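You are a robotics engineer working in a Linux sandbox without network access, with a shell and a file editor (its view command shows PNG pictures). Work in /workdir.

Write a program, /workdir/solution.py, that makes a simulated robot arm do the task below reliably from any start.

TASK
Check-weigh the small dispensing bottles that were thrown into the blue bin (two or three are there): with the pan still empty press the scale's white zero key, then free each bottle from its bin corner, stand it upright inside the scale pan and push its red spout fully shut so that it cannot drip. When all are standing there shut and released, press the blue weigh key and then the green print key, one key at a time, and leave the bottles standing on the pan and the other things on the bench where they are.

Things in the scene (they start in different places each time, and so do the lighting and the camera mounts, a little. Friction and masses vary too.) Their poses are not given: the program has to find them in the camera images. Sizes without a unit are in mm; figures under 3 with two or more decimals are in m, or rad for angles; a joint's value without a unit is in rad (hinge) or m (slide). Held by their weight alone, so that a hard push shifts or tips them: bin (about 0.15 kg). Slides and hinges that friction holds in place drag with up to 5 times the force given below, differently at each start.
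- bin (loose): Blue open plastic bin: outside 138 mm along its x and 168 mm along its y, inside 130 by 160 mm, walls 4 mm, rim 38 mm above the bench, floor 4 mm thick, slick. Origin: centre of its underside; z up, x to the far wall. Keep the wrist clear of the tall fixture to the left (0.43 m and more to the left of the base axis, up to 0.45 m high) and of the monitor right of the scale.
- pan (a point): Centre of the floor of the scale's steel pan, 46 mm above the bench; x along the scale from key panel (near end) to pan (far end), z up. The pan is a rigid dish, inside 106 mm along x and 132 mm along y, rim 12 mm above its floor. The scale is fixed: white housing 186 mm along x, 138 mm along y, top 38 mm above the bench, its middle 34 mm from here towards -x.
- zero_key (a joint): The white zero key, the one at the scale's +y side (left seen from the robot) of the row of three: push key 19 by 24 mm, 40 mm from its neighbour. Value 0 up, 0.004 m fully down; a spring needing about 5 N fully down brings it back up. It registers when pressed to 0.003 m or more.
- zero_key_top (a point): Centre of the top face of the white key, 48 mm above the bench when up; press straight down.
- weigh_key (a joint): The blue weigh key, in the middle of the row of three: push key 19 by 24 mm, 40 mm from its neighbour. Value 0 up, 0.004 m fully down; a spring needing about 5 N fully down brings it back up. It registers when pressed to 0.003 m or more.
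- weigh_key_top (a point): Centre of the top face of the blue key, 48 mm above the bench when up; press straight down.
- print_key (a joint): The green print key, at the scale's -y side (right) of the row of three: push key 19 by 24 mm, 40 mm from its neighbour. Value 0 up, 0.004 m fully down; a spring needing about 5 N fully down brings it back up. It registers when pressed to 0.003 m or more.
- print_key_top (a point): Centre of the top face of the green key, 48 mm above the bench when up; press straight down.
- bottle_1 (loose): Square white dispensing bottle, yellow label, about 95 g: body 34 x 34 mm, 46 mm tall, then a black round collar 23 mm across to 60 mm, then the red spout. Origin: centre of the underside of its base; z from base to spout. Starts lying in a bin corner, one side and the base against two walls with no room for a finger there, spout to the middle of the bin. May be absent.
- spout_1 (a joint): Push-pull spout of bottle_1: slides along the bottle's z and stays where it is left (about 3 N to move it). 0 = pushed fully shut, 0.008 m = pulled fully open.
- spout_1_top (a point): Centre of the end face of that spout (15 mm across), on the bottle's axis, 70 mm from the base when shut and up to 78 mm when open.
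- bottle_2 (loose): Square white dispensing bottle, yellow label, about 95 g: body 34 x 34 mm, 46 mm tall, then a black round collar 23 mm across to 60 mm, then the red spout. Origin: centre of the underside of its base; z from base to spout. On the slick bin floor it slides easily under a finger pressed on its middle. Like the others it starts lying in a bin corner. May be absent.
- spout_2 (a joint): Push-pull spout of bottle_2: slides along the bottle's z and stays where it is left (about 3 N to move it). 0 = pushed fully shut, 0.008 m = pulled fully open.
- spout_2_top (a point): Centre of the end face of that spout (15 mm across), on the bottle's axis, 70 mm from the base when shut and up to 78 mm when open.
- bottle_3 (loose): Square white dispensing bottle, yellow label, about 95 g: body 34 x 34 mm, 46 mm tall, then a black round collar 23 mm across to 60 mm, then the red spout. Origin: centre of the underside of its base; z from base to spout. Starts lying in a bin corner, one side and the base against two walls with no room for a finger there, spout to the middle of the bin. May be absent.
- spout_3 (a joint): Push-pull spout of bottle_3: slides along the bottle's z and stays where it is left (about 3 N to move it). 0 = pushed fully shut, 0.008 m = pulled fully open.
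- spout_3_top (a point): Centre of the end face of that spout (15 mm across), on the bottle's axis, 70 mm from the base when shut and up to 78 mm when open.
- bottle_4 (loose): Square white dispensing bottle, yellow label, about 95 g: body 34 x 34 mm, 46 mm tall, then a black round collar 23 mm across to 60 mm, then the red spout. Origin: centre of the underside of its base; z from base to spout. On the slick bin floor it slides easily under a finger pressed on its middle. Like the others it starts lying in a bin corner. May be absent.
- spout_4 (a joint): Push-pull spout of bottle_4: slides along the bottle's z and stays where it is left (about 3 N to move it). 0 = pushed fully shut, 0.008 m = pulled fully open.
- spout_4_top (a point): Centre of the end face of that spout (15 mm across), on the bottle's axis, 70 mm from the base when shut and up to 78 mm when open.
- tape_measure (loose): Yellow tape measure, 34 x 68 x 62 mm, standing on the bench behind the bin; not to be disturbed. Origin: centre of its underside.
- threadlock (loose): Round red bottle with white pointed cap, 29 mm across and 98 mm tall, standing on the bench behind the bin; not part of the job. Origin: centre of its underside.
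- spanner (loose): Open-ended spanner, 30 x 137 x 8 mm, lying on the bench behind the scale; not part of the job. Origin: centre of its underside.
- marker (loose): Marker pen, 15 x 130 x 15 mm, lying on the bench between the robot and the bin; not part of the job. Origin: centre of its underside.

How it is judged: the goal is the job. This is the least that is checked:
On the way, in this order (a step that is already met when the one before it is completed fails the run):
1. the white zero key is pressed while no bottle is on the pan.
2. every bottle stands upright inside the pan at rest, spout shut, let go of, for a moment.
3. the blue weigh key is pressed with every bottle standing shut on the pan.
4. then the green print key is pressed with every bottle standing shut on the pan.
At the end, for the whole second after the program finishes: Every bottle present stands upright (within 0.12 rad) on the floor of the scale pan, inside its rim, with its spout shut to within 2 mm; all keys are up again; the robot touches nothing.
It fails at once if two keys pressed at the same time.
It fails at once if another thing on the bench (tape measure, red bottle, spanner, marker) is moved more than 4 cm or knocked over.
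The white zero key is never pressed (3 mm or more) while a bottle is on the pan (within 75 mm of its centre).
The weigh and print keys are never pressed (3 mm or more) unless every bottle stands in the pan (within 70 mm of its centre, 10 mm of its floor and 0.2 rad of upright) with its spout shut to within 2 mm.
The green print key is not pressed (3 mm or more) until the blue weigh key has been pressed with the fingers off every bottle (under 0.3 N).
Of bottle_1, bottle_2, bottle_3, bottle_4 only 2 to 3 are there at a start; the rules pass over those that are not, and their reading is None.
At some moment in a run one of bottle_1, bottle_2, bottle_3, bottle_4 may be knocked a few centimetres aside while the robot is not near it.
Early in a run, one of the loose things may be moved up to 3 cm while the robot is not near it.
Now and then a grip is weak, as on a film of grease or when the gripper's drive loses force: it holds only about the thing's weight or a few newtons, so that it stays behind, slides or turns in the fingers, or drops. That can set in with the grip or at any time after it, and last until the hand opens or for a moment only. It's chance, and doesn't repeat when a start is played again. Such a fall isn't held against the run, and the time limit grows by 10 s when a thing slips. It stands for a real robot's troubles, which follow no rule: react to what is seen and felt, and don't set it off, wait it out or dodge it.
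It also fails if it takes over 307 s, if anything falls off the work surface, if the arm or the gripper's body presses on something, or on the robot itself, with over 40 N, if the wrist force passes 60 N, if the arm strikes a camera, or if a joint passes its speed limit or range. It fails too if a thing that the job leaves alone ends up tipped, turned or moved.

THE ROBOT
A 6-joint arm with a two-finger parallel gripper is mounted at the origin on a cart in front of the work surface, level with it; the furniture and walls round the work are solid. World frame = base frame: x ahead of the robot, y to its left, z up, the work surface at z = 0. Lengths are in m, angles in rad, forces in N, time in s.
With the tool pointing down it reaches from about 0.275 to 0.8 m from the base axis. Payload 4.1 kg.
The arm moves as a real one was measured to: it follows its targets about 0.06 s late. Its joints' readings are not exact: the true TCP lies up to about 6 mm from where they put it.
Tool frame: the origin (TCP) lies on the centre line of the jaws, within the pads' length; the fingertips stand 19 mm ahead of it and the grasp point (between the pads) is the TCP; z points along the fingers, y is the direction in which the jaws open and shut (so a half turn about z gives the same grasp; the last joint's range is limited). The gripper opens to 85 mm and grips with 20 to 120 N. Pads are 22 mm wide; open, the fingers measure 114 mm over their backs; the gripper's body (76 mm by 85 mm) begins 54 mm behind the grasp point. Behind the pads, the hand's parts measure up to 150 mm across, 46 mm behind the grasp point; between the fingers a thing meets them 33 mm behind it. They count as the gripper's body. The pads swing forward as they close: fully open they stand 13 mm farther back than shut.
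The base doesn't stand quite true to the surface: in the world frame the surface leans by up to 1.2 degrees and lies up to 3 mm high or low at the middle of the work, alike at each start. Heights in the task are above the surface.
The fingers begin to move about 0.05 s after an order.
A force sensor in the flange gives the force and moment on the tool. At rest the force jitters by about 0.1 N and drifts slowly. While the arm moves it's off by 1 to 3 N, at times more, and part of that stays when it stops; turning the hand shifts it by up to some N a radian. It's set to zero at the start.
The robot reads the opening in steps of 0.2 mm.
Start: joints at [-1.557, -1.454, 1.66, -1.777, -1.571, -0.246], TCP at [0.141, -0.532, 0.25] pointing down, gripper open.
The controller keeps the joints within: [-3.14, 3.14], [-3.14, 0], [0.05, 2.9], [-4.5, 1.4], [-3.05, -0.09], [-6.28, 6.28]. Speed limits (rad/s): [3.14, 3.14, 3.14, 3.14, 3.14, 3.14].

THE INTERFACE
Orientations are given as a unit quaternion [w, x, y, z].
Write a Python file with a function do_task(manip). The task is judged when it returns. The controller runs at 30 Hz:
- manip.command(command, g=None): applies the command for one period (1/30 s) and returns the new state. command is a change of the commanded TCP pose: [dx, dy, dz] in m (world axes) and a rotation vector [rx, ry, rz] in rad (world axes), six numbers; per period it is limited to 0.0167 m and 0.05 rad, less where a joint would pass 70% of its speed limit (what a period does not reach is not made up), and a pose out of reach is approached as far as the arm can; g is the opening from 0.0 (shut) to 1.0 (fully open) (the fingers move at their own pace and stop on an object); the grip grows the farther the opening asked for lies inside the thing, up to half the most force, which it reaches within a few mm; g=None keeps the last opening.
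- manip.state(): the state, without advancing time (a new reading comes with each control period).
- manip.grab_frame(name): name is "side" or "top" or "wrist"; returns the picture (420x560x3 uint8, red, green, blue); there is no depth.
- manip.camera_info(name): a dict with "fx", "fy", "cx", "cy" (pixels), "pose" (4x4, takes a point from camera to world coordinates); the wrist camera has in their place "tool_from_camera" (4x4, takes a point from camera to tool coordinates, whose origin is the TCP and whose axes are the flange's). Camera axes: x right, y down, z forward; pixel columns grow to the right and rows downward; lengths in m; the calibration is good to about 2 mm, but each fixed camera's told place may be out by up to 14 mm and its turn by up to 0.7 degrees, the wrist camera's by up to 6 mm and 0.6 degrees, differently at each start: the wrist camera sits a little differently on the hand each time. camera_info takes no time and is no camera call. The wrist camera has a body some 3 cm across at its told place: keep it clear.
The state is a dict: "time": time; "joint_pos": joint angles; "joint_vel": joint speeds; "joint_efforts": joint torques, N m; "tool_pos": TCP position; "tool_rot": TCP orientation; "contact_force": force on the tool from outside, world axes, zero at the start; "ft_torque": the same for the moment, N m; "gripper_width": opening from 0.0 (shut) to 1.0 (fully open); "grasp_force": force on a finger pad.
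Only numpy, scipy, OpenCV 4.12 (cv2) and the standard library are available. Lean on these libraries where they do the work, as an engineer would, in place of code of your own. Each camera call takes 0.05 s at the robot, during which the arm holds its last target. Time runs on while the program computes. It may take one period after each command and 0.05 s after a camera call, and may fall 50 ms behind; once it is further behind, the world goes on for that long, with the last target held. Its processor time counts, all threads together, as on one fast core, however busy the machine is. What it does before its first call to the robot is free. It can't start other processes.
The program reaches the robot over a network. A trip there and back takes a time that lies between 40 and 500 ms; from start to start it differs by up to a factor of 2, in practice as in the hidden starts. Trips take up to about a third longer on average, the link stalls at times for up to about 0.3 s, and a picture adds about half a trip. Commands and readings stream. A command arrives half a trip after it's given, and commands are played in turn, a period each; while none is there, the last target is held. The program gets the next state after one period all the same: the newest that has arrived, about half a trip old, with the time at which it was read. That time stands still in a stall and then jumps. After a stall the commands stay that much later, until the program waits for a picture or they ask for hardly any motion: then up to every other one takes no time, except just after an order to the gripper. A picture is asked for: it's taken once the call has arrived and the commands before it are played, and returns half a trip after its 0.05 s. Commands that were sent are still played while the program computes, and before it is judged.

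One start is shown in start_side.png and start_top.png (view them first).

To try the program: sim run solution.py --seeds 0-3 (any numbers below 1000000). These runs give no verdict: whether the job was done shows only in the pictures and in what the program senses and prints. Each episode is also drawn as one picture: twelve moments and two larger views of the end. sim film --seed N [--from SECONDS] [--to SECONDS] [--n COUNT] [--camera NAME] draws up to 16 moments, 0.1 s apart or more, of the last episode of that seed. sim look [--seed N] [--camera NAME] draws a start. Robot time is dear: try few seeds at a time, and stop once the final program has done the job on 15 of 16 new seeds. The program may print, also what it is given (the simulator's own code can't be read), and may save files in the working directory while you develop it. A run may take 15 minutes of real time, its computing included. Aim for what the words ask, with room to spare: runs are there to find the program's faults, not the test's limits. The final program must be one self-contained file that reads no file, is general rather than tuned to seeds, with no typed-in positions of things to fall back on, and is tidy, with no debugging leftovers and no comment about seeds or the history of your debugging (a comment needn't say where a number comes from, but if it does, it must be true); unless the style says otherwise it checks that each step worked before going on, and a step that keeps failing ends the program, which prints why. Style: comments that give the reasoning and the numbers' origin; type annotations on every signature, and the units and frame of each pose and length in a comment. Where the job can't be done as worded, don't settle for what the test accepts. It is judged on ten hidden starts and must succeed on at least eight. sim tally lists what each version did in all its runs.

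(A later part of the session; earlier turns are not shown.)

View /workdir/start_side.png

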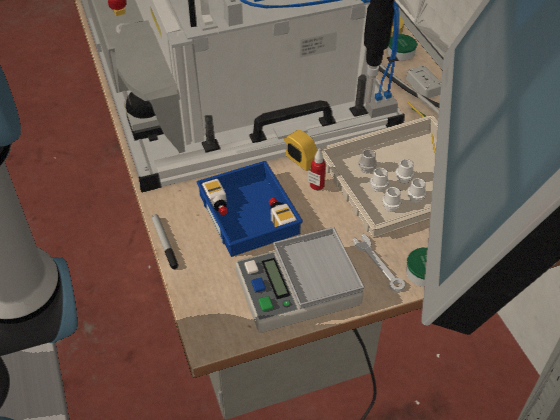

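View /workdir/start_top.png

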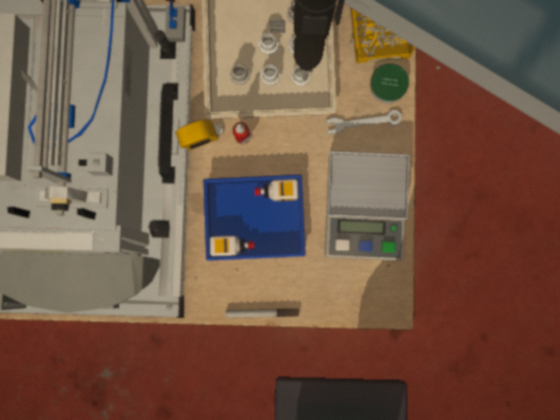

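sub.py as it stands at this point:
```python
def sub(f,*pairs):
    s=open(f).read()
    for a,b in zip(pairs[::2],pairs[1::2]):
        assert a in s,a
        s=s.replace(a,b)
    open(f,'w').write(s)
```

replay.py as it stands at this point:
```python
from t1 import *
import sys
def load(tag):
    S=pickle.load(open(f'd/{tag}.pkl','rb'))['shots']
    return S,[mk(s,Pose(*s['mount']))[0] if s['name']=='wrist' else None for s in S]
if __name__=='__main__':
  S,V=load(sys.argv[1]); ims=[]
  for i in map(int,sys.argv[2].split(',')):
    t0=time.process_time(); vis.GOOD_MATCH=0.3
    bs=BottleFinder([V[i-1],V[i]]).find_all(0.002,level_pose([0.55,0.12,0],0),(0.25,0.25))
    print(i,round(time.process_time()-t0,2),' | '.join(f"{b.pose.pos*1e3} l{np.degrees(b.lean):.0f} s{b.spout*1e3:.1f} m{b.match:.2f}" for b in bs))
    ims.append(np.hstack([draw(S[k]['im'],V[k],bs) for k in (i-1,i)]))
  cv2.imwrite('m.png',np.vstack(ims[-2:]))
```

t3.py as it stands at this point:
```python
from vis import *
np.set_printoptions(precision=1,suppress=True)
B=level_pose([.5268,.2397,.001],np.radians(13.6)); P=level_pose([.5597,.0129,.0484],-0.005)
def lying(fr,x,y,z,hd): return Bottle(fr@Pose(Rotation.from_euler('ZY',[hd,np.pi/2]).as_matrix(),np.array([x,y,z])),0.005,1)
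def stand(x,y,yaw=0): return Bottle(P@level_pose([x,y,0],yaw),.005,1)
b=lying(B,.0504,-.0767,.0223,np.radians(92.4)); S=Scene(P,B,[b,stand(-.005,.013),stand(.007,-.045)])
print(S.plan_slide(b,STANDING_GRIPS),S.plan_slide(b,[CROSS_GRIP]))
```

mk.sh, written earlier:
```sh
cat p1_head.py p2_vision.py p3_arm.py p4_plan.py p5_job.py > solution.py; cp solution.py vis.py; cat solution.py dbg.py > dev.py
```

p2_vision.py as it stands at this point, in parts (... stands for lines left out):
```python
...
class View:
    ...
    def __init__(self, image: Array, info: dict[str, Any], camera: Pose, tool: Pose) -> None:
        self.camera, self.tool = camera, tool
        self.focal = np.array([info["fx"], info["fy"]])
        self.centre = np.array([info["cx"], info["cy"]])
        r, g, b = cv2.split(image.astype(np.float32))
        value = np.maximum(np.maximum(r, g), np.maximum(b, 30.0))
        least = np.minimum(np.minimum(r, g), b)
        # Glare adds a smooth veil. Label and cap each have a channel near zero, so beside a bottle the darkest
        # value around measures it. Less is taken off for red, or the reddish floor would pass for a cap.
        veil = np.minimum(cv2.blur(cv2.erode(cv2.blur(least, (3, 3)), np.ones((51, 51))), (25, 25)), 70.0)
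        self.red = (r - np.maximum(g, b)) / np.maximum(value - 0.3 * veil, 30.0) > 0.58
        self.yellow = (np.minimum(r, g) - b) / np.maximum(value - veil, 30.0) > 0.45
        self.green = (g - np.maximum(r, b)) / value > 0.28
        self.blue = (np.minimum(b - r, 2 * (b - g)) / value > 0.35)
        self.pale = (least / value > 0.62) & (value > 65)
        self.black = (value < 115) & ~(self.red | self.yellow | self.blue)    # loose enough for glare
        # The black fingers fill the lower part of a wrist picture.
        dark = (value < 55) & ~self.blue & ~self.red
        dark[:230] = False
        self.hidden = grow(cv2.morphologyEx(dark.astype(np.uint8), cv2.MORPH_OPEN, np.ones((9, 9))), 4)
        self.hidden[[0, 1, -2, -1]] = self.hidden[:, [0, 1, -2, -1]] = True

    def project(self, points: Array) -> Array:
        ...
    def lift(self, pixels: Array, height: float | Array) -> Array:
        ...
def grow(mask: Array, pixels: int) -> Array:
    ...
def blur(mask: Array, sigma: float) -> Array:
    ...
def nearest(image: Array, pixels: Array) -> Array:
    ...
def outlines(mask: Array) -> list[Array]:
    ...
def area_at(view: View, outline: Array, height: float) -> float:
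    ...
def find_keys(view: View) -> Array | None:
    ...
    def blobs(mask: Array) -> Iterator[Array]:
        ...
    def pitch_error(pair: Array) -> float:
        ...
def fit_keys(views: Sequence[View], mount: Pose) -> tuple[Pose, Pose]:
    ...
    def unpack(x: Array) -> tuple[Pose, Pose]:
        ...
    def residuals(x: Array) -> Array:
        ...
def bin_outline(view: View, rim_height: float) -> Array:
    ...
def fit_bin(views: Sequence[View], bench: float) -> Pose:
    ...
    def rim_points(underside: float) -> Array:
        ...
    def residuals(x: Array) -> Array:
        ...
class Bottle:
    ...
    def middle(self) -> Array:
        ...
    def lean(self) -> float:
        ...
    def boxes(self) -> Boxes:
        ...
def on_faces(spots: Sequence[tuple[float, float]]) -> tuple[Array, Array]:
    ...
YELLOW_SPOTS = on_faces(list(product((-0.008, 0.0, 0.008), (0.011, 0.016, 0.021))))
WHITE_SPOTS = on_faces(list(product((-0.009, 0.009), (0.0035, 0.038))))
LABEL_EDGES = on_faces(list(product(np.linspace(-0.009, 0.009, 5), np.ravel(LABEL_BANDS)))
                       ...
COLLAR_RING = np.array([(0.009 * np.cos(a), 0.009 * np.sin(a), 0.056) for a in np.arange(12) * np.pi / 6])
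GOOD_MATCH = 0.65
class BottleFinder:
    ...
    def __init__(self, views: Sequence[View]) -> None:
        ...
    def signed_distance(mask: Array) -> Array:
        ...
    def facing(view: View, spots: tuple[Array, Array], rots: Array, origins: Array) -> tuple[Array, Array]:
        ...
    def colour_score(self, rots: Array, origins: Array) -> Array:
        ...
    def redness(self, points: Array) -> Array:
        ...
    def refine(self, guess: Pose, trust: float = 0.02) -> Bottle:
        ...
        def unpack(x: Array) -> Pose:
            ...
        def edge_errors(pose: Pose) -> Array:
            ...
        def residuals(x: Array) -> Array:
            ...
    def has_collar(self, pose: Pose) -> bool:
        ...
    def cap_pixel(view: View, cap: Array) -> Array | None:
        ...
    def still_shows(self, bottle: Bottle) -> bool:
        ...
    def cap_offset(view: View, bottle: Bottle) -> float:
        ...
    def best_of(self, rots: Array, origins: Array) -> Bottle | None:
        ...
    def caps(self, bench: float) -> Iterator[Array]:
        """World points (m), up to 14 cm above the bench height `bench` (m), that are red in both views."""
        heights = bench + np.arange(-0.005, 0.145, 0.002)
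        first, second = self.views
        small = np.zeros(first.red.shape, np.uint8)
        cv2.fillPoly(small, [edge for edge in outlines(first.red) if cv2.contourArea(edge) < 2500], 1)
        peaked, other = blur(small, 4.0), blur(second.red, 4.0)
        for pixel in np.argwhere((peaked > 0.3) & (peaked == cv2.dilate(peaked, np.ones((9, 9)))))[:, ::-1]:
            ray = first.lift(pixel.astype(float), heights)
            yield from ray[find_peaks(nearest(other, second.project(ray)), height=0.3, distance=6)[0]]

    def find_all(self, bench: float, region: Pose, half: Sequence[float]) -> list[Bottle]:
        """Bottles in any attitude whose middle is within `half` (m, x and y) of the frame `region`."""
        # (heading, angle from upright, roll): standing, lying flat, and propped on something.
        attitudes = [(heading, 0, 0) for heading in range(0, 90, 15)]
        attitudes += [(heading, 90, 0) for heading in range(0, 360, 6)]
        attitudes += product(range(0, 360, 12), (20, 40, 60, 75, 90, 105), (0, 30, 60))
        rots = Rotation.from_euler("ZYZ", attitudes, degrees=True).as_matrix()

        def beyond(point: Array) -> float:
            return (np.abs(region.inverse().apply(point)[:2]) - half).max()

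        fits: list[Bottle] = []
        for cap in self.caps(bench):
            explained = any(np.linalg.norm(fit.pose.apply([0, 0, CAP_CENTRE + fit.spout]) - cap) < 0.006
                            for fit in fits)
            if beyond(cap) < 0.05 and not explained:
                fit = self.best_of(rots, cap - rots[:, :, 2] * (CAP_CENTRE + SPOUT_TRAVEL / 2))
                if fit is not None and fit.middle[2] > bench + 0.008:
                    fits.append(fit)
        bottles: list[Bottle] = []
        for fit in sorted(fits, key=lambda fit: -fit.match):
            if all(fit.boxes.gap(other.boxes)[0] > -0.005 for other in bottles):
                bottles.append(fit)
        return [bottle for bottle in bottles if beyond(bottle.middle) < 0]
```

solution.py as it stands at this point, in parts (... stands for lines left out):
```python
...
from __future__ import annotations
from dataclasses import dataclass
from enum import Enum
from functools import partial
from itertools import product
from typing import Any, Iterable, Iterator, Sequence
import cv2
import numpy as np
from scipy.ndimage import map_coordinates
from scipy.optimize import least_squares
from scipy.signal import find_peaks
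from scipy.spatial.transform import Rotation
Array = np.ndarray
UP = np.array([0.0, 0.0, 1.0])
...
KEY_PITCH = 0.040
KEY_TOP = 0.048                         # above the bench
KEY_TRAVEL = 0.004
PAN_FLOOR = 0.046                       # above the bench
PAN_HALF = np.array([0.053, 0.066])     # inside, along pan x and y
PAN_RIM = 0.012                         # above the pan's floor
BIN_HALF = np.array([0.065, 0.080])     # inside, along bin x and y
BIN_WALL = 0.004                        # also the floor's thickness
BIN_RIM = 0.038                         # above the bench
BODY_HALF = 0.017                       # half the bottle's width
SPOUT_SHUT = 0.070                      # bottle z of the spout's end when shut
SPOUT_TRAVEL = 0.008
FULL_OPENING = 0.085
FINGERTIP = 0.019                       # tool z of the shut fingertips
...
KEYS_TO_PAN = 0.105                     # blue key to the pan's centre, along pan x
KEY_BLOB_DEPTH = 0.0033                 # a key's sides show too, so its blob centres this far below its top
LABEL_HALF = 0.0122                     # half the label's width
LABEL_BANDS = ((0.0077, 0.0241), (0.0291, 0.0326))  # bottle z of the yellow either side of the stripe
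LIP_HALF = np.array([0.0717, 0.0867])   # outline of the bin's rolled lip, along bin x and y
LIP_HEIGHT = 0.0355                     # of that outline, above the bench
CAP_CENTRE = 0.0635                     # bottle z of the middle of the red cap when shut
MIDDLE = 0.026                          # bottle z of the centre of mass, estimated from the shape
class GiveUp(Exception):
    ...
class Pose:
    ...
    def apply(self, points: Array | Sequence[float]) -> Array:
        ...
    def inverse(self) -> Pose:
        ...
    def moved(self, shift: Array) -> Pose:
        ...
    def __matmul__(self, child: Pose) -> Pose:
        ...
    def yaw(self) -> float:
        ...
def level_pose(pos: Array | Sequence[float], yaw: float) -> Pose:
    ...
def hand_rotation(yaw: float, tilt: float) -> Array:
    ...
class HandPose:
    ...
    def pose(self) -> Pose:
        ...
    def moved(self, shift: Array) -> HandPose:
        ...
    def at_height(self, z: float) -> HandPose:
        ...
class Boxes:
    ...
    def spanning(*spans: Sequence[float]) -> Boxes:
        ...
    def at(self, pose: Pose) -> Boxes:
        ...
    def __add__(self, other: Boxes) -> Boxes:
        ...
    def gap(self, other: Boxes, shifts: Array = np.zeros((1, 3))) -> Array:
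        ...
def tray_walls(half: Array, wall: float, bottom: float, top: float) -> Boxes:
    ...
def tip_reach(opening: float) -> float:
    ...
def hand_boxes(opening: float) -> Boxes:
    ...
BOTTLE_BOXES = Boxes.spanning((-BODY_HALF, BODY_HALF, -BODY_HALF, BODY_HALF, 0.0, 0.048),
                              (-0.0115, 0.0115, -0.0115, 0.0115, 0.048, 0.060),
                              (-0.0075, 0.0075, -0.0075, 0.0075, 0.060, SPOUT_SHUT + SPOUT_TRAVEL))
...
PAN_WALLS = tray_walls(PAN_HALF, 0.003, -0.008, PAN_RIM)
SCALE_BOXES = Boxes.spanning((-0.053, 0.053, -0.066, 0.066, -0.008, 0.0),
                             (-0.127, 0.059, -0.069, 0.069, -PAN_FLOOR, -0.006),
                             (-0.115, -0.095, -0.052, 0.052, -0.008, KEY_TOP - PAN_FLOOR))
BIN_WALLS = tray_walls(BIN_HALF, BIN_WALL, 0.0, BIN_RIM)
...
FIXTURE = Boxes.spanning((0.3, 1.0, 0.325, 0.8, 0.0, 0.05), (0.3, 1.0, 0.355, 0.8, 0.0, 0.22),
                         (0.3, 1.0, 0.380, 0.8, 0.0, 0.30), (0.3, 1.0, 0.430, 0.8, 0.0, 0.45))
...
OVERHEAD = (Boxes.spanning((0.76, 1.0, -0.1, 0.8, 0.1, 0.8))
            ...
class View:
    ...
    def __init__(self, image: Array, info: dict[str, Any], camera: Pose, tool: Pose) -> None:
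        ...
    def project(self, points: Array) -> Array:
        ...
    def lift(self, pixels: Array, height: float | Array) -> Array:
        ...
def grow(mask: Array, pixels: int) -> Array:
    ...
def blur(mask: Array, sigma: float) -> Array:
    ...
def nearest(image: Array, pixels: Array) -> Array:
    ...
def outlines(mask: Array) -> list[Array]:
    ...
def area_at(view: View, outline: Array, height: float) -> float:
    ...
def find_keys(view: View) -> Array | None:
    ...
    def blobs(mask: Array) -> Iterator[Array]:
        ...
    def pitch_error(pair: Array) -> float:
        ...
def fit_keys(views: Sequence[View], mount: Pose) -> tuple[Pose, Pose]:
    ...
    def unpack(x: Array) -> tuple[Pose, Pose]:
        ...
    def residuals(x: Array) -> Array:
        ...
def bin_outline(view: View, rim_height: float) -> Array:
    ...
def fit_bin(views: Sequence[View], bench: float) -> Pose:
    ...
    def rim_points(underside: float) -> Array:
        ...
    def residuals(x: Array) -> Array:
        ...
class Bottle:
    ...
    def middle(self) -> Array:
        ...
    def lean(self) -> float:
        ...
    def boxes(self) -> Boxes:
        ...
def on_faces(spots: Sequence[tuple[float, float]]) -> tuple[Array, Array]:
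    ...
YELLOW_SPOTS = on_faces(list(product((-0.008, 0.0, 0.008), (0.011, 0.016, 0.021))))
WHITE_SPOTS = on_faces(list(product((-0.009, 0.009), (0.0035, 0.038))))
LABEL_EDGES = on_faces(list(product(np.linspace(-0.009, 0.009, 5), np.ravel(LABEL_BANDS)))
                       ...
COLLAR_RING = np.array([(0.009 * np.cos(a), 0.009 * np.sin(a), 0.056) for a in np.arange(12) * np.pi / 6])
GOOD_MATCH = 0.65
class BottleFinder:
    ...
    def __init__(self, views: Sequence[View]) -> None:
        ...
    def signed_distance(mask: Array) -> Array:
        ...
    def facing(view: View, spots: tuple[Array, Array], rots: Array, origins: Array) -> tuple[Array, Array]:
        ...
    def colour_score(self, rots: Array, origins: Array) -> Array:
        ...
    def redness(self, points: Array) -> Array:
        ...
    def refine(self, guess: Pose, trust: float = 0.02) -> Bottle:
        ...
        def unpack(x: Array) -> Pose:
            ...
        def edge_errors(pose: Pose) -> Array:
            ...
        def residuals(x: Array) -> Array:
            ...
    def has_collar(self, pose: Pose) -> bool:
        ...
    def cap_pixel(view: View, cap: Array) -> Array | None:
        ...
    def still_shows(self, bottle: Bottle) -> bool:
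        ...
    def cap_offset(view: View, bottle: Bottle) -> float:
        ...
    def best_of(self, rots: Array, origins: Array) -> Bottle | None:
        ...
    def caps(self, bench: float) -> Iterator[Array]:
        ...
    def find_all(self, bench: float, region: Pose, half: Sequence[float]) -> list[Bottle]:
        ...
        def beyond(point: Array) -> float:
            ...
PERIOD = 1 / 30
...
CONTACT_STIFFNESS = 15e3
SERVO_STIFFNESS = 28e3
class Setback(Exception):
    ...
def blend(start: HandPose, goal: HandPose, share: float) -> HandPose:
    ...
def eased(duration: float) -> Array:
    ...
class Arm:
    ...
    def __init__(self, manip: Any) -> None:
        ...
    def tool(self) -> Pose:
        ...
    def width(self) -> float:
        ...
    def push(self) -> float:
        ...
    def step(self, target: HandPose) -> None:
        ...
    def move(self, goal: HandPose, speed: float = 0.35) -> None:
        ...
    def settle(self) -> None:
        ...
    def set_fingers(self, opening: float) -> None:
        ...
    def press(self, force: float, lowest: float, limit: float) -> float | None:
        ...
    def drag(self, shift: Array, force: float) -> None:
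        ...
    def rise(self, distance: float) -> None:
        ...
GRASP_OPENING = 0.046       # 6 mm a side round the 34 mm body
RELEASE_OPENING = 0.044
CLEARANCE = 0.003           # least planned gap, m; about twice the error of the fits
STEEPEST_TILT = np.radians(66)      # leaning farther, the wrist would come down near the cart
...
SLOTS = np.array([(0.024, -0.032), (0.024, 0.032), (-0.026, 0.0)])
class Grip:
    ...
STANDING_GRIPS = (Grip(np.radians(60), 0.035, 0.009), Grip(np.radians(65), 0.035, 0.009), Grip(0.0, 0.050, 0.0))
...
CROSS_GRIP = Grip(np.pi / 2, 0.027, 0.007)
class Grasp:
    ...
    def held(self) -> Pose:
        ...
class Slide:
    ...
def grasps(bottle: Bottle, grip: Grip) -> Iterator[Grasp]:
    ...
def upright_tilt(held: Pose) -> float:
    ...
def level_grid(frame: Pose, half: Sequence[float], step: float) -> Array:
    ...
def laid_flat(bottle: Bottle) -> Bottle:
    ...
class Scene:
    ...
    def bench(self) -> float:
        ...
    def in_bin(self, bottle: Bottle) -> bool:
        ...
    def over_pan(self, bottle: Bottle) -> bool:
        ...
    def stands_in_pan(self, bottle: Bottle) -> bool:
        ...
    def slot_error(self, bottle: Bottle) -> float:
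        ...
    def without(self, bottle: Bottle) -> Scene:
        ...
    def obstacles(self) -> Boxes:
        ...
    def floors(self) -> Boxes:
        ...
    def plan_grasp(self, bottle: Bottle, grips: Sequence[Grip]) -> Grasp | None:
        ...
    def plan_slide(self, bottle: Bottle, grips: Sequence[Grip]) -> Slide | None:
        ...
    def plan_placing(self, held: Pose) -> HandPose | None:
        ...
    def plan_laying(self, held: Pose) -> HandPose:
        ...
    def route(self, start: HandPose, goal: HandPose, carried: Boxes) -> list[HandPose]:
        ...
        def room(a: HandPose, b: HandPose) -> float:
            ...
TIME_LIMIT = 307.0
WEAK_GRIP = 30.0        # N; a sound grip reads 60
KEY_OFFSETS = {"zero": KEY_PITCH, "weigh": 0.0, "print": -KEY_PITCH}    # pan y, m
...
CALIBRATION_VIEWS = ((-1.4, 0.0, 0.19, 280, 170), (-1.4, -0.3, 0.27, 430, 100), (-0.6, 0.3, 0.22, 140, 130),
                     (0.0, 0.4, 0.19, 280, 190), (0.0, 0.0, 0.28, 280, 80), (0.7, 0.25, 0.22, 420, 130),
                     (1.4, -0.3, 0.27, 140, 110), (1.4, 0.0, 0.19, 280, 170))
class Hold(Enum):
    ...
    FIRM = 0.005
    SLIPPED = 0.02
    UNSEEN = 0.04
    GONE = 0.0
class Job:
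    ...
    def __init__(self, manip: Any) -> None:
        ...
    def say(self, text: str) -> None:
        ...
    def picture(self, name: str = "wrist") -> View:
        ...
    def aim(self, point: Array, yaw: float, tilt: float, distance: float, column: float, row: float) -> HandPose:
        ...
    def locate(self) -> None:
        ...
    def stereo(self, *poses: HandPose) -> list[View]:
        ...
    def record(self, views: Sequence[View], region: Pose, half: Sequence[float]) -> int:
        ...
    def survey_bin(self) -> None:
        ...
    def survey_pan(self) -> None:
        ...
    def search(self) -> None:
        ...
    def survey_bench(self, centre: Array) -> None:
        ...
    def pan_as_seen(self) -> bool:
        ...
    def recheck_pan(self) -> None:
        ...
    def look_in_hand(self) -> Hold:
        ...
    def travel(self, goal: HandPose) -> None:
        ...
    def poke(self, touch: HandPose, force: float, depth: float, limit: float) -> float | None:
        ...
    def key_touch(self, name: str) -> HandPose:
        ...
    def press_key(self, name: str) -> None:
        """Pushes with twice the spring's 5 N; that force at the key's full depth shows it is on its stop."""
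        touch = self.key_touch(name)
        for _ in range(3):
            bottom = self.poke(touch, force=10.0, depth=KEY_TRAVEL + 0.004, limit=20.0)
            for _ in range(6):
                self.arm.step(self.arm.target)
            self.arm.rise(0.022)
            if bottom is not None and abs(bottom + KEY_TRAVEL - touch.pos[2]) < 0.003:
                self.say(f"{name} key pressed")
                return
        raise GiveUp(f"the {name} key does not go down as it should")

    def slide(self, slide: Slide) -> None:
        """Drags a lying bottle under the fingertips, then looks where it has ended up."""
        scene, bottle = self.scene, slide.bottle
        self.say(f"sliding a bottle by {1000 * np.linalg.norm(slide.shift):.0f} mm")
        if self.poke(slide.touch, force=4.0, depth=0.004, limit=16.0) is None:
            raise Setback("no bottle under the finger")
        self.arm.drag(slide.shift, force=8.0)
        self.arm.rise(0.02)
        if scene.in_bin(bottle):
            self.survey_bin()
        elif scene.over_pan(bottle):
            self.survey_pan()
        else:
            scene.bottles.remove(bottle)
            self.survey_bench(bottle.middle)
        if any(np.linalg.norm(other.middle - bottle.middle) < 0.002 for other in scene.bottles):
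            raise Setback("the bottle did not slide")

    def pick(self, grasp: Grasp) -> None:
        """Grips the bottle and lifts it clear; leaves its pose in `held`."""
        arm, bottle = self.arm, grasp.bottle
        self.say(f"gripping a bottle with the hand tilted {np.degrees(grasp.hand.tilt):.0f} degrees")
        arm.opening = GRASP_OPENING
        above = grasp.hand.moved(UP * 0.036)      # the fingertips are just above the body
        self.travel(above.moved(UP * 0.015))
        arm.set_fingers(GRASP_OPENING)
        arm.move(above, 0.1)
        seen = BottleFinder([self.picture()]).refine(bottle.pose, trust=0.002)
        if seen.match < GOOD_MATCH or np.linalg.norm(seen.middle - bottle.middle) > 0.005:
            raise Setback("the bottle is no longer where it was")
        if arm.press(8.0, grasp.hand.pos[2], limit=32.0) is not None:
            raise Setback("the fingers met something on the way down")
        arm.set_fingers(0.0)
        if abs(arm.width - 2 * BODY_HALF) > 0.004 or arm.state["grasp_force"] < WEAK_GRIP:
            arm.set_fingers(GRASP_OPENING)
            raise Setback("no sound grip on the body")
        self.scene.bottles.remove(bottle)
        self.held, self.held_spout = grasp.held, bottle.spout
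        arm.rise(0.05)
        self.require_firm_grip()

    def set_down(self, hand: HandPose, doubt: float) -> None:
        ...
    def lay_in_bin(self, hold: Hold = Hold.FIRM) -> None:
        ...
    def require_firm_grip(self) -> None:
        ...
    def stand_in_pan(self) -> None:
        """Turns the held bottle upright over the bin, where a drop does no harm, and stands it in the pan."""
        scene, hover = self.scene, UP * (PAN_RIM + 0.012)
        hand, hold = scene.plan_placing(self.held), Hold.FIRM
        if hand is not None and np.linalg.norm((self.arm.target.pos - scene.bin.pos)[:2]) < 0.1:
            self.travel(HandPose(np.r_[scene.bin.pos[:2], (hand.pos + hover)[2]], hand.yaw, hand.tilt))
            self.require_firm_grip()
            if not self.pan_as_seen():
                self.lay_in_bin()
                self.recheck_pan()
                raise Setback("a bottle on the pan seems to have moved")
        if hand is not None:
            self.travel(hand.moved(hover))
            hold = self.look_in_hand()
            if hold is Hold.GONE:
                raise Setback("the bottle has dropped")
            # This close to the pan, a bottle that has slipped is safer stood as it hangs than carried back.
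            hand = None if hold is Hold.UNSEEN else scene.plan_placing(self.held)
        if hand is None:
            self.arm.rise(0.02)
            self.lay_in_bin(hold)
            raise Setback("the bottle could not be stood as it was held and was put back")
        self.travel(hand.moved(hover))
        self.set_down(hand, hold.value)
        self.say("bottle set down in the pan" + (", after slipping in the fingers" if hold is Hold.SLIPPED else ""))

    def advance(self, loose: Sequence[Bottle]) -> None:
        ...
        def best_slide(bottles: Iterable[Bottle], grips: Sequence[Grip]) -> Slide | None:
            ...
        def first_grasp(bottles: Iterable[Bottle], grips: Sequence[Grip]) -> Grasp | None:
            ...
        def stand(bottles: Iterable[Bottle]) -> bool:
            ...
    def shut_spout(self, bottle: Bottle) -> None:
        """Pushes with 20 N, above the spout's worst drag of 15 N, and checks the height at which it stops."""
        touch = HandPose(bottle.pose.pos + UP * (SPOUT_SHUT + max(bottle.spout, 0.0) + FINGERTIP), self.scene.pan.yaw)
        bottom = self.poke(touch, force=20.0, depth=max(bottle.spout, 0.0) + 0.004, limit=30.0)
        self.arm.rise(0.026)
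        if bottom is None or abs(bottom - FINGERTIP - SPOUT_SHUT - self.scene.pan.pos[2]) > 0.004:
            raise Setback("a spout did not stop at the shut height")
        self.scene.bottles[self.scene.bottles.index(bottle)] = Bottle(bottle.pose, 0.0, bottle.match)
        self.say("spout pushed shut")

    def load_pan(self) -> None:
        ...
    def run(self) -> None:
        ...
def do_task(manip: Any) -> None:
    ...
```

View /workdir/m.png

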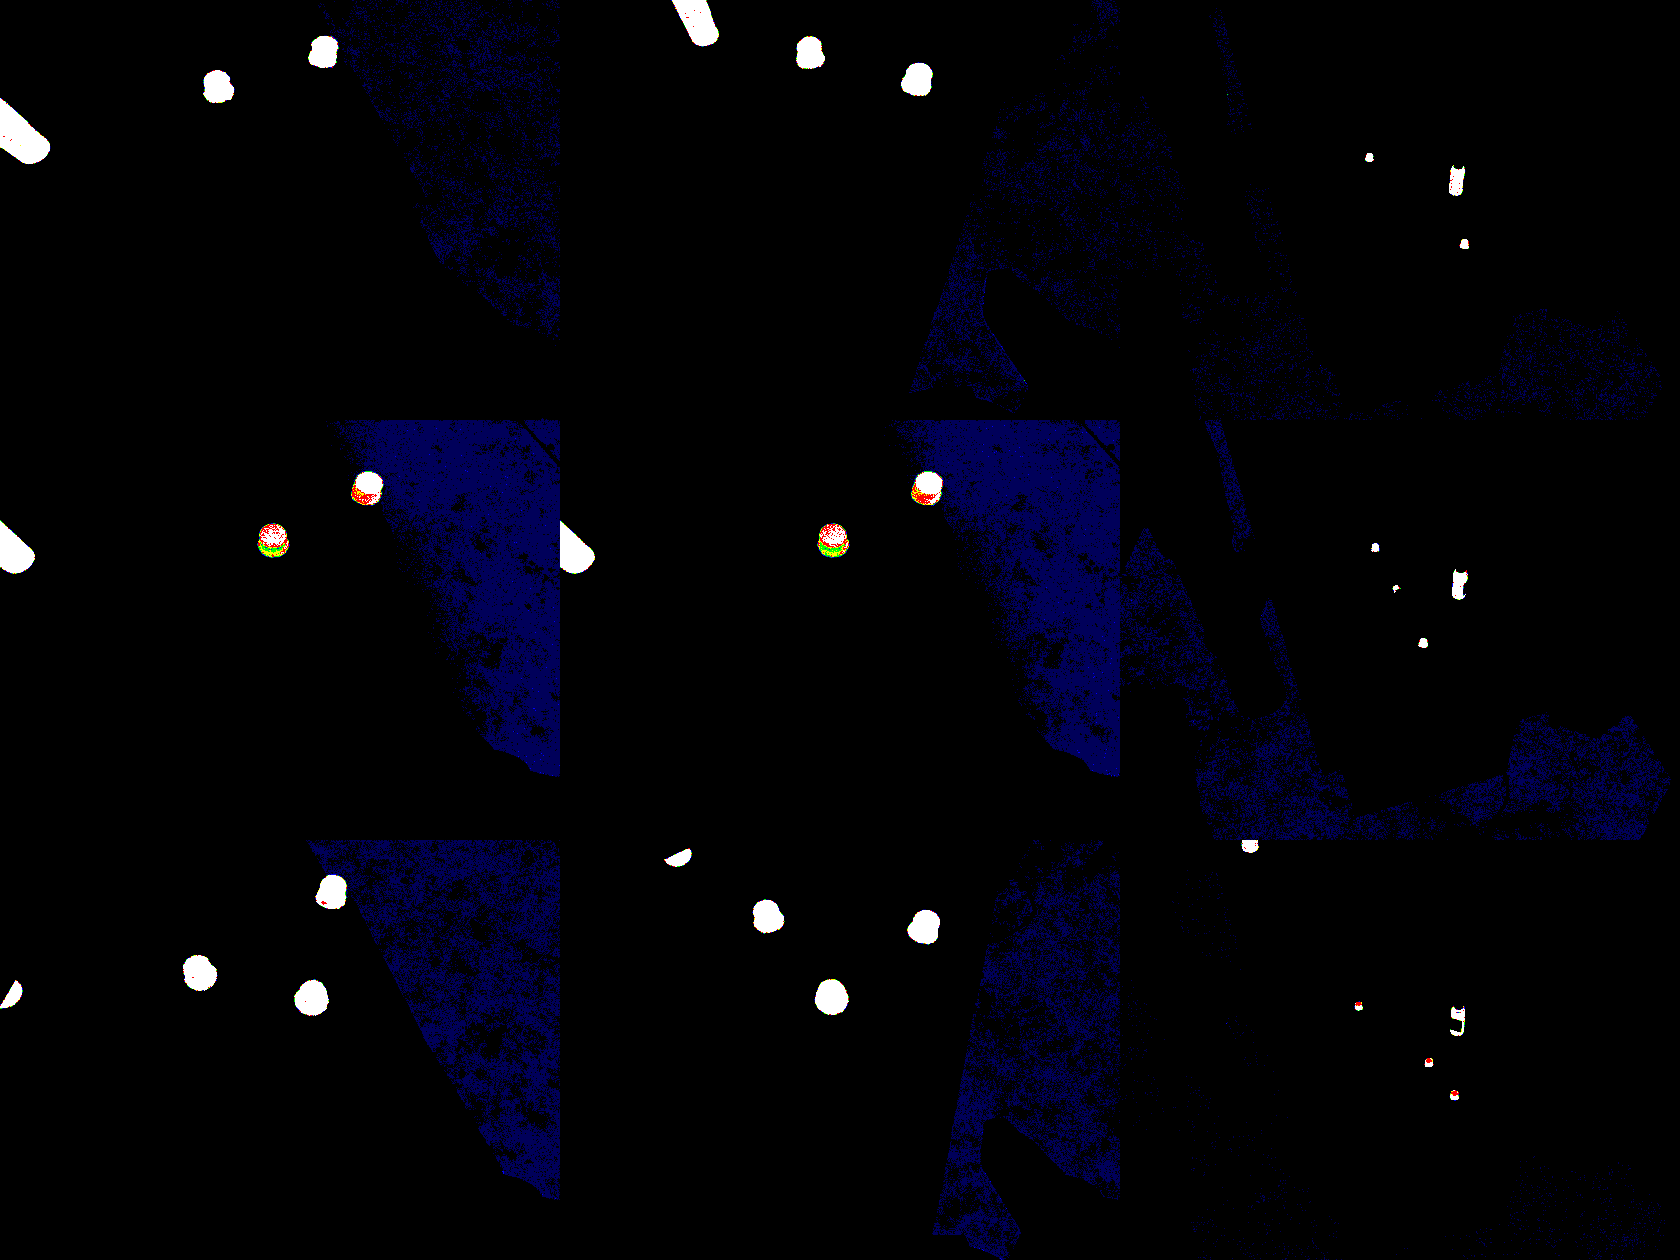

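```bash
cd /workdir; python3 - <<'E'
from sub import sub
s=open('p2_vision.py').read()
a=s.index("        small = np.zeros(first.red"); b=s.index("    def find_all")
s=s[:a]+'''        _, blob, stats, _ = cv2.connectedComponentsWithStats(first.red.astype(np.uint8))
        depth = cv2.GaussianBlur(-self.signed_distance(first.red), (0, 0), 2.0)
        # One peak per cap, even where two caps merge into one blob.
        peaks = (depth > 2.0) & (depth == cv2.dilate(depth, np.ones((11, 11))))
        other = blur(second.red, 4.0)
        for pixel in cv2.connectedComponentsWithStats(peaks.astype(np.uint8))[3][1:]:
            ray = first.lift(pixel, heights)
            for point in ray[find_peaks(nearest(other, second.project(ray)), height=0.3, distance=6)[0]]:
                pixel_size = (point - first.camera.pos) @ first.camera.rot[:, 2] / first.focal[0]
                if stats[nearest(blob, pixel), cv2.CC_STAT_AREA] * pixel_size ** 2 < 6e-4:    # a cap is 2e-4 m^2
                    yield point

'''+s[b:]
open('p2_vision.py','w').write(s)
sub('p2_vision.py',"self.red = (r - np.maximum(g, b)) / np.maximum(value - 0.3 * veil, 30.0) > 0.58","self.red = cv2.medianBlur((r - np.maximum(g, b)) / np.maximum(value - 0.3 * veil, 30.0), 3) > 0.58")
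E
sh mk.sh; python3 replay.py s1 11,30,41,61,69,71,24;  python3 replay.py r41781 11,19,30,34,62; python3 replay.py r40341 11,21,32,42,57,59,63,53
cat > t3.py <<'E'
# offline dry run of the planner with a fake world + UR5e IK
from vis import *
import vis,time,sys
np.set_printoptions(precision=2,suppress=True)
DH=[(0,.1625,np.pi/2),(-.425,0,0),(-.3922,0,0),(0,.1333,np.pi/2),(0,.0997,-np.pi/2),(0,.254,0)]
def fk(q):
    T=np.diag([-1.,-1,1,1]); out=[]
    for (a,d,al),t in zip(DH,q):
        c,s,ca,sa=np.cos(t),np.sin(t),np.cos(al),np.sin(al)
        T=T@np.array([[c,-s*ca,s*sa,a*c],[s,c*ca,-c*sa,a*s],[0,sa,ca,d],[0,0,0,1]]); out.append(T)
    return out
q0=np.array([-1.5571,-1.4535,1.66,-1.7773,-1.5708,-0.2461]); T0=fk(q0)[-1]; RF=T0[:3,:3].T@Rotation.from_quat([0,.7928,-.6095,0],scalar_first=True).as_matrix()
def ik(h,q):
    P=h.pose
    for _ in range(8):
        F=fk(q); T=F[-1]; e=np.r_[P.pos-T[:3,3],Rotation.from_matrix(P.rot@(T[:3,:3]@RF).T).as_rotvec()]
        if np.abs(e).max()<1e-4: break
        G=[np.eye(4)]+F[:-1]; J=np.array([np.r_[np.cross(g[:3,2],T[:3,3]-g[:3,3]),g[:3,2]] for g in G]).T
        q=q+np.linalg.solve(J,e)
    return q
def seg(a,b): return a+np.linspace(0,1,10)[:,None]*(b-a)
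def selfgap(q):
    F=fk(q); n=F[1][:3,2]; p=[f[:3,3] for f in F]
    A=[(seg(np.zeros(3),np.array([0,0,.18])),.07),(seg(p[0]+.138*n,p[1]+.138*n),.056),(seg(p[0],p[0]+.138*n),.06)]
    z5=F[3][:3,2]; z6=F[4][:3,2]
    B=[(seg(p[2],p[3]),.04),(seg(p[3]-.025*z5,p[4]),.04),(seg(p[4]-.025*z6,p[4]+.2*z6),.04)]
    return min(np.linalg.norm(a[:,None]-b,axis=2).min()-ra-rb for a,ra in A for b,rb in B), min(b[:,2].min()-r for b,r in B[:2])
def lying(fr,x,y,z,hd): return Bottle(fr@Pose(Rotation.from_euler('ZY',[hd,np.pi/2]).as_matrix(),np.array([x,y,z])),0.005,1)
class FArm(Arm):
    def __init__(s): s.q=q0; s.target=HandPose(T0[:3,3],-1.31); s.opening=.085; s.state=dict(time=0.,grasp_force=60); s.Q=[]; s.G=[]; s.k=0; s.w=.085
    tool=property(lambda s:s.target.pose); width=property(lambda s:s.w)
    def step(s,t):
        s.target=t; s.state['time']+=PERIOD; s.k+=1; s.w=s.opening if s.opening>0 else s.w
        if s.k%5==0: s.q=ik(t,s.q); s.Q.append(s.q); s.G.append(selfgap(s.q)+(s.where,))
    def settle(s): s.state['time']+=.3
    def set_fingers(s,o): s.opening=o; s.w=o or .033
    def press(s,force,lowest,limit):
        s.state['time']+=2
        if force==8: s.move(s.target.at_height(lowest)); return None
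        s.move(s.target.at_height(lowest+.004)); return lowest+.004
    def drag(s,sh,force): s.move(s.target.moved(sh))
class FJob(Job):
    def __init__(s,scene):
        s.scene=scene; s.arm=FArm(); s.held=None; s.side_error=None; s.count=len(scene.bottles); s.acts=[]
        s.mount=Pose(np.array([[0,-.9575,-.2885],[1,0,0],[0,-.2885,.9575]]),np.array([.0728,-.0155,-.1223])); s.info=dict(wrist=dict(fx=366,fy=366,cx=276,cy=205)); s.arm.where='cal'
    def say(s,t): s.acts.append(t.replace('gripping a bottle with the hand tilted','G').replace('sliding a bottle by','S').replace('bottle set down in the pan','P').replace(' degrees','').replace(' mm','').replace('spout pushed shut','.').replace(' key pressed',''))
    def picture(s,n='wrist'): return None
    def locate(s):
        for sp in CALIBRATION_VIEWS: s.arm.move(s.aim(s.scene.pan.apply([-.105,-.02,0]),*sp))
    def record(s,*a): return 0
    def look_in_hand(s): return Hold.FIRM
    def survey_pan(s): s.arm.where='span'; super().survey_pan(); s.arm.where='act'
    def survey_bin(s): s.arm.where='sbin'; vis.fit_bin=lambda v,z:s.scene.bin; super().survey_bin(); s.arm.where='act'
    def slide(s,sl):
        s.scene.bottles[s.scene.bottles.index(sl.bottle)]=Bottle(sl.bottle.pose.moved(sl.shift),.005,1); s.say('S %.0f'%(1e3*np.linalg.norm(sl.shift))); s.poke(sl.touch,4,.004,16); s.arm.drag(sl.shift,8); s.arm.rise(.02); s.survey_bin()
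class FF:
    def __init__(s,v): pass
    def refine(s,p,trust): return Bottle(p,0,1)
    def find_all(s,*a): return []
vis.BottleFinder=FF
def make(rng,mode):
    B=level_pose([rng.uniform(.47,.56),rng.uniform(.2,.243),.001],rng.uniform(-.17,.17)); P=level_pose([rng.uniform(.535,.62),rng.uniform(0,.025),.0484],rng.uniform(-.09,.09))
    cs=[(sx,sy) for sx in(-1,1) for sy in(-1,1)]; S=Scene(P,B,[])
    def ok(b): return b.boxes.at(level_pose(UP*.001,0)).gap((BIN_WALLS.at(B)+PAN_WALLS.at(P)+FIXTURE) if not S.bottles else sum((o.boxes for o in S.bottles),BIN_WALLS.at(B)+PAN_WALLS.at(P)))[0]>0
    def add(f):
        for _ in range(300):
            b=f()
            if ok(b): S.bottles.append(b); return
    corner=lambda sx,sy: lying(B,sx*.047+rng.normal(0,.0006),sy*.078+rng.normal(0,.0006),.021+rng.normal(0,.001),-sy*np.pi/2+rng.normal(0,.01))
    idx=rng.permutation(4)
    stand=lambda x,y,yaw=0: Bottle(P@level_pose([x,y,0],yaw),.005,1)
    if mode==0: S.bottles+=[corner(*cs[i]) for i in idx[:3]]
    if mode==1:
        S.bottles+=[corner(*cs[i]) for i in idx[:2]]; add(lambda:lying(B,rng.uniform(-.05,.05),rng.uniform(-.07,.07),.021,rng.uniform(-np.pi,np.pi)))
    if mode==2:
        S.bottles+=[corner(*cs[idx[0]]),stand(*SLOTS[0])]; add(lambda:stand(rng.uniform(-.03,.03),rng.uniform(-.045,.045),rng.normal(0,.3)))
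    if mode==3:
        S.bottles+=[stand(*SLOTS[0])]+[stand(*SLOTS[1])]*int(rng.random()<.5); add(lambda:lying(P,rng.uniform(-.05,.05),rng.uniform(-.06,.06),.017,rng.uniform(-np.pi,np.pi)))
        S.bottles=[b for b in S.bottles if b.lean<.1 or (np.abs(P.inverse().apply(b.pose.apply([0,0,.04]))[:2])<PAN_HALF).all()]
    return S
if __name__=='__main__':
  for mode in map(int,sys.argv[1].split(',')):
    rng=np.random.default_rng(mode); Q=[]
    for k in range(int(sys.argv[2])):
        S=make(rng,mode); j=FJob(S); t0=time.process_time()
        try: j.run()
        except (GiveUp,Setback) as e: j.acts.append('FAIL '+str(e))
        g=min(j.arm.G); z=min(j.arm.G,key=lambda g:g[1]); Q+=j.arm.Q
        print(mode,k,S.bin.pos[:2],'%.3f'%S.pan.pos[0],'t=%.0f self %.3f %s low %.3f'%(j.arm.state['time'],g[0],g[2],z[1]),' '.join(j.acts[2:])[:230])
    print(np.min(Q,0),np.max(Q,0))
E
for m in 0 1 2 3; do python3 t3.py $m 16 > d/o$m.txt 2>&1 & done; wait; cat d/o?.txt
```

```text
11 0.15 [457.7 311.9  21.3] l89 s6.0 m0.99 | [480.1 157.4  23.1] l90 s7.6 m0.99 | [577.4 170.9  24.5] l91 s6.4 m0.95
30 0.05 [553.   25.7  49.8] l0 s5.0 m0.97
41 0.08 [564.  -31.4  49.6] l0 s6.8 m0.98 | [553.3  25.5  49.4] l0 s5.2 m0.98
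61 0.08 [563.9 -31.3  49.6] l0 s6.7 m0.98 | [553.   25.6  49.7] l0 s5.0 m0.97
69 0.05 [563.9 -31.2  49.7] l0 s6.7 m0.98
71 0.07 [517.5 243.1   7.2] l2 s2.7 m0.95 | [592.  175.9  22.9] l88 s5.8 m0.93
24 0.09 [583.3 -19.7  50.1] l1 s5.6 m0.99
11 0.08 [452.8 130.   23.4] l91 s6.1 m0.99 | [547.2 122.1  24.7] l91 s7.3 m0.99
19 0.05 [616.2 -11.7  50.3] l1 s6.2 m0.98
30 0.08 [611.4  48.6  49.9] l1 s4.7 m0.98 | [616.2 -11.6  50.4] l1 s6.2 m0.98
34 0.09 [611.5  48.7  50. ] l1 s-0.2 m0.98 | [616.2 -11.5  50.3] l1 s6.1 m0.98
62 0.09 [611.6  48.6  49.9] l1 s-0.3 m0.98 | [616.4 -11.6  50.1] l1 s0.1 m0.98
11 0.17 [533.2 132.1  24. ] l90 s7.2 m0.99 | [457.7 298.1  20.7] l88 s5.8 m0.99 | [439.3 143.1  22.3] l89 s5.8 m0.99
21 0.17 [458.2 298.1  20.8] l88 s5.8 m0.99 | [439.3 143.3  23. ] l89 s5.8 m0.99
32 0.2 [601.5 -14.7  49.8] l1 s6.3 m0.98 | [605.4  49.4  49.2] l1 s4.7 m0.97
42 0.21 [601.5 -14.7  49.9] l1 s6.3 m0.98 | [587.   66.3  49. ] l1 s5.0 m0.97 | [672.7 271.   56.2] l124 s9.9 m0.39
57 0.23 [587.1  66.3  48.7] l1 s5.0 m0.97 | [601.4 -14.7  50.2] l1 s6.1 m0.97 | [551.8  20.8  47.9] l1 s5.3 m0.95 | [672.1 282.6  29. ] l100 s10.5 m0.46
59 0.06 [586.9  66.2  51. ] l3 s2.3 m0.97
63 0.06 [587.1  64.8  47.6] l2 s4.4 m0.93
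53 0.25 [586.9  66.3  49.1] l1 s5.0 m0.97 | [601.6 -14.7  50. ] l1 s6.4 m0.97 | [551.7  20.9  48.3] l1 s5.0 m0.95
0 0 [0.53 0.21] 0.536 t=114 self 0.065 act low 0.066 S 35 G -30 P S 30 G -30 P S 30 G -30 P . . . weigh print done
0 1 [0.47 0.21] 0.590 t=113 self 0.099 act low 0.064 S 35 G -30 P S 30 G -30 P S 35 G -30 P . . . weigh print done
0 2 [0.5  0.22] 0.586 t=114 self 0.101 cal low 0.041 S 35 G -25 P S 53 G -30 P S 35 G -30 P . . . weigh print done
0 3 [0.47 0.22] 0.543 t=113 self 0.068 act low 0.039 S 35 G -30 P S 32 G -25 P S 35 G -30 P . . . weigh print done
0 4 [0.54 0.22] 0.602 t=113 self 0.115 cal low 0.065 S 35 G -30 P S 30 G -30 P S 35 G -30 P . . . weigh print done
0 5 [0.51 0.21] 0.614 t=114 self 0.123 cal low 0.065 S 35 G -30 P S 30 G -30 P S 45 G -30 P . . . weigh print done
0 6 [0.5  0.22] 0.583 t=113 self 0.099 cal low 0.065 S 35 G -30 P S 32 G -30 P S 35 G -30 P . . . weigh print done
0 7 [0.52 0.24] 0.570 t=119 self 0.090 cal low 0.041 S 35 G -25 P S 46 G -30 P S 30 G -30 P . . . weigh print done
0 8 [0.51 0.22] 0.601 t=114 self 0.112 cal low 0.064 S 35 G -30 P S 61 G -30 P S 45 G -30 P . . . weigh print done
0 9 [0.49 0.21] 0.596 t=113 self 0.108 act low 0.065 S 35 G -30 P S 61 G -30 P S 30 G -30 P . . . weigh print done
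0 10 [0.5  0.21] 0.552 t=113 self 0.078 act low 0.066 S 35 G -30 P S 30 G -30 P S 30 G -30 P . . . weigh print done
0 11 [0.48 0.2 ] 0.589 t=113 self 0.103 act low 0.064 S 35 G -30 P S 61 G -30 P S 30 G -30 P . . . weigh print done
0 12 [0.56 0.23] 0.604 t=118 self 0.116 cal low 0.041 S 35 G -25 P S 46 G -30 P S 30 G -30 P . . . weigh print done
0 13 [0.5  0.23] 0.566 t=118 self 0.073 act low 0.040 S 35 G -30 P S 32 G -25 P S 30 G -25 P . . . weigh print done
0 14 [0.52 0.23] 0.575 t=115 self 0.095 cal low 0.041 S 35 G -25 P S 50 G -30 P S 35 G -30 P . . . weigh print done
0 15 [0.55 0.23] 0.595 t=118 self 0.110 cal low 0.043 S 35 G -25 P S 30 G -30 P S 35 G -30 P . . . weigh print done
[-1.55 -2.15  1.41 -4.34 -2.09 -1.81] [ 0.43 -0.89  2.68 -1.67 -0.93  2.01]
1 0 [0.52 0.24] 0.616 t=122 self 0.124 cal low 0.040 S 32 G -25 P S 50 G -30 P S 30 G -30 P . . . weigh print done
1 1 [0.48 0.24] 0.567 t=125 self 0.088 act low 0.065 S 27 G -30 P S 61 G -30 P S 30 G -30 P . . . weigh print done
1 2 [0.54 0.22] 0.567 t=105 self 0.089 cal low 0.065 G -30 P S 30 G -30 P S 30 G -30 P . . . weigh print done
1 3 [0.55 0.23] 0.589 t=112 self 0.105 cal low 0.040 S 32 G -30 P S 35 G -25 P S 35 G -30 P . . . weigh print done
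1 4 [0.54 0.21] 0.617 t=105 self 0.126 cal low 0.042 G -25 P S 35 G -30 P S 30 G -30 P . . . weigh print done
1 5 [0.53 0.23] 0.572 t=107 self 0.079 act low 0.039 G -30 P S 30 G -25 P S 35 G -25 P . . . weigh print done
1 6 [0.47 0.2 ] 0.590 t=113 self 0.100 act low 0.064 S 10 G -30 P S 30 G -30 P S 35 G -30 P . . . weigh print done
1 7 [0.51 0.24] 0.585 t=138 self 0.100 cal low 0.040 S 25 G 0 G -30 P S 30 G -25 P S 35 G -30 P . . . weigh print done
1 8 [0.5  0.24] 0.561 t=130 self 0.084 cal low 0.040 S 25 G -30 P S 35 G -25 P S 35 G -30 P . . . weigh print done
1 9 [0.53 0.22] 0.595 t=106 self 0.109 cal low 0.065 G -30 P S 30 G -30 P S 30 G -30 P . . . weigh print done
1 10 [0.48 0.22] 0.582 t=109 self 0.099 cal low 0.065 G -30 P S 30 G -30 P S 30 G -30 P . . . weigh print done
1 11 [0.5  0.22] 0.571 t=114 self 0.090 cal low 0.040 S 28 G -25 P S 61 G -30 P S 30 G -30 P . . . weigh print done
1 12 [0.53 0.22] 0.549 t=111 self 0.058 act low 0.040 S 35 G -25 P S 30 G -30 P S 30 G -25 P . . . weigh print done
1 13 [0.5  0.23] 0.546 t=118 self 0.076 span low 0.042 S 32 G -25 P S 35 G -25 P G 0 G -30 P . . . weigh print done
1 14 [0.54 0.22] 0.566 t=115 self 0.089 cal low 0.066 S 36 G -30 P S 46 G -30 P S 35 G -30 P . . . weigh print done
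1 15 [0.5  0.22] 0.538 t=114 self 0.067 act low 0.067 S 20 G -30 P S 35 G -30 P S 35 G -30 P . . . weigh print done
[-1.55 -2.14  1.48 -4.42 -2.19 -2.83] [ 0.46 -0.88  2.67 -1.67 -0.89  3.11]
2 0 [0.49 0.21] 0.543 t=65 self 0.072 cal low 0.071 S 35 G -30 P . . . weigh print done
2 1 [0.53 0.24] 0.568 t=70 self 0.089 cal low 0.067 S 30 G -30 P . . . weigh print done
2 2 [0.48 0.21] 0.593 t=65 self 0.107 cal low 0.066 S 30 G -30 P . . . weigh print done
2 3 [0.53 0.21] 0.553 t=63 self 0.078 cal low 0.065 S 35 G -30 P . . . weigh print done
2 4 [0.51 0.21] 0.550 t=65 self 0.073 act low 0.066 S 30 G -30 P . . . weigh print done
2 5 [0.52 0.23] 0.617 t=64 self 0.126 cal low 0.064 S 35 G -30 P . . . weigh print done
2 6 [0.51 0.21] 0.568 t=65 self 0.089 cal low 0.067 S 30 G -30 P . . . weigh print done
2 7 [0.49 0.22] 0.612 t=65 self 0.121 act low 0.067 S 35 G -30 P . . . weigh print done
2 8 [0.55 0.22] 0.551 t=65 self 0.074 act low 0.067 S 30 G -30 P . . . weigh print done
2 9 [0.56 0.24] 0.589 t=64 self 0.106 cal low 0.040 S 65 G -25 P . . . weigh print done
2 10 [0.52 0.24] 0.598 t=70 self 0.110 cal low 0.066 S 30 G -30 P . . . weigh print done
2 11 [0.55 0.23] 0.545 t=65 self 0.072 cal low 0.042 S 35 G -25 P . . . weigh print done
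2 12 [0.47 0.23] 0.576 t=68 self 0.095 cal low 0.082 S 35 G -30 P . . . weigh print done
2 13 [0.49 0.2 ] 0.616 t=64 self 0.124 cal low 0.066 S 30 G -30 P . . . weigh print done
2 14 [0.48 0.21] 0.588 t=66 self 0.103 cal low 0.066 S 35 G -30 P . . . weigh print done
2 15 [0.54 0.22] 0.571 t=63 self 0.092 cal low 0.065 S 35 G -30 P . . . weigh print done
[-1.55 -2.13  1.48 -4.22 -2.36 -1.81] [ 0.48 -0.88  2.65 -1.67 -0.79  2.03]
3 0 [0.48 0.21] 0.584 t=80 self 0.101 cal low 0.066 G 0 G -30 P G 0 P . . weigh print done
3 1 [0.55 0.22] 0.547 t=123 self 0.056 act low 0.041 G 0 G 0 G 0 P S 10 G -0 G -25 P . . . weigh print done
3 2 [0.54 0.22] 0.552 t=64 self 0.078 cal low 0.064 G 0 G -30 P . . weigh print done
3 3 [0.48 0.21] 0.554 t=116 self 0.081 cal low 0.070 G 0 G 0 G 0 P S 10 G 0 G -30 P . . . weigh print done
3 4 [0.51 0.23] 0.549 t=36 self 0.077 cal low 0.211 . . weigh print done
3 5 [0.56 0.22] 0.612 t=112 self 0.122 cal low 0.066 G 0 G 0 G 0 P S 10 G 0 G -30 P . . weigh print done
3 6 [0.56 0.23] 0.559 t=65 self 0.085 cal low 0.066 G 0 G -30 P . . weigh print done
3 7 [0.5 0.2] 0.586 t=80 self 0.104 cal low 0.069 G 0 G -30 P G 0 P . . weigh print done
3 8 [0.54 0.23] 0.579 t=120 self 0.086 act low 0.040 G 0 S 35 G 0 G 0 P S 35 G -25 P . . . weigh print done
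3 9 [0.47 0.22] 0.580 t=80 self 0.097 cal low 0.065 G 0 G -30 P G 0 P . . weigh print done
3 10 [0.47 0.23] 0.609 t=116 self 0.105 act low 0.066 G 0 G 0 G 0 P S 15 G 0 G -30 P . . . weigh print done
3 11 [0.49 0.22] 0.610 t=122 self 0.117 act low 0.066 G 0 G 0 G 0 P S 10 G -0 G -30 P . . . weigh print done
3 12 [0.53 0.22] 0.616 t=66 self 0.123 cal low 0.064 S 28 G -30 P . . weigh print done
3 13 [0.49 0.23] 0.543 t=119 self 0.069 act low 0.067 G 0 G 0 G 0 P S 15 G 0 G -30 P . . . weigh print done
3 14 [0.52 0.2 ] 0.564 t=72 self 0.086 cal low 0.065 S 36 G 0 G -30 P . . weigh print done
3 15 [0.51 0.2 ] 0.613 t=118 self 0.122 cal low 0.067 G 0 G 0 G 0 P S 10 G 0 G -30 P . . . weigh print done
[-1.55 -2.13  1.49 -4.42 -2.06 -3.3 ] [ 0.4  -0.88  2.65 -1.67 -0.95  2.2 ]
```

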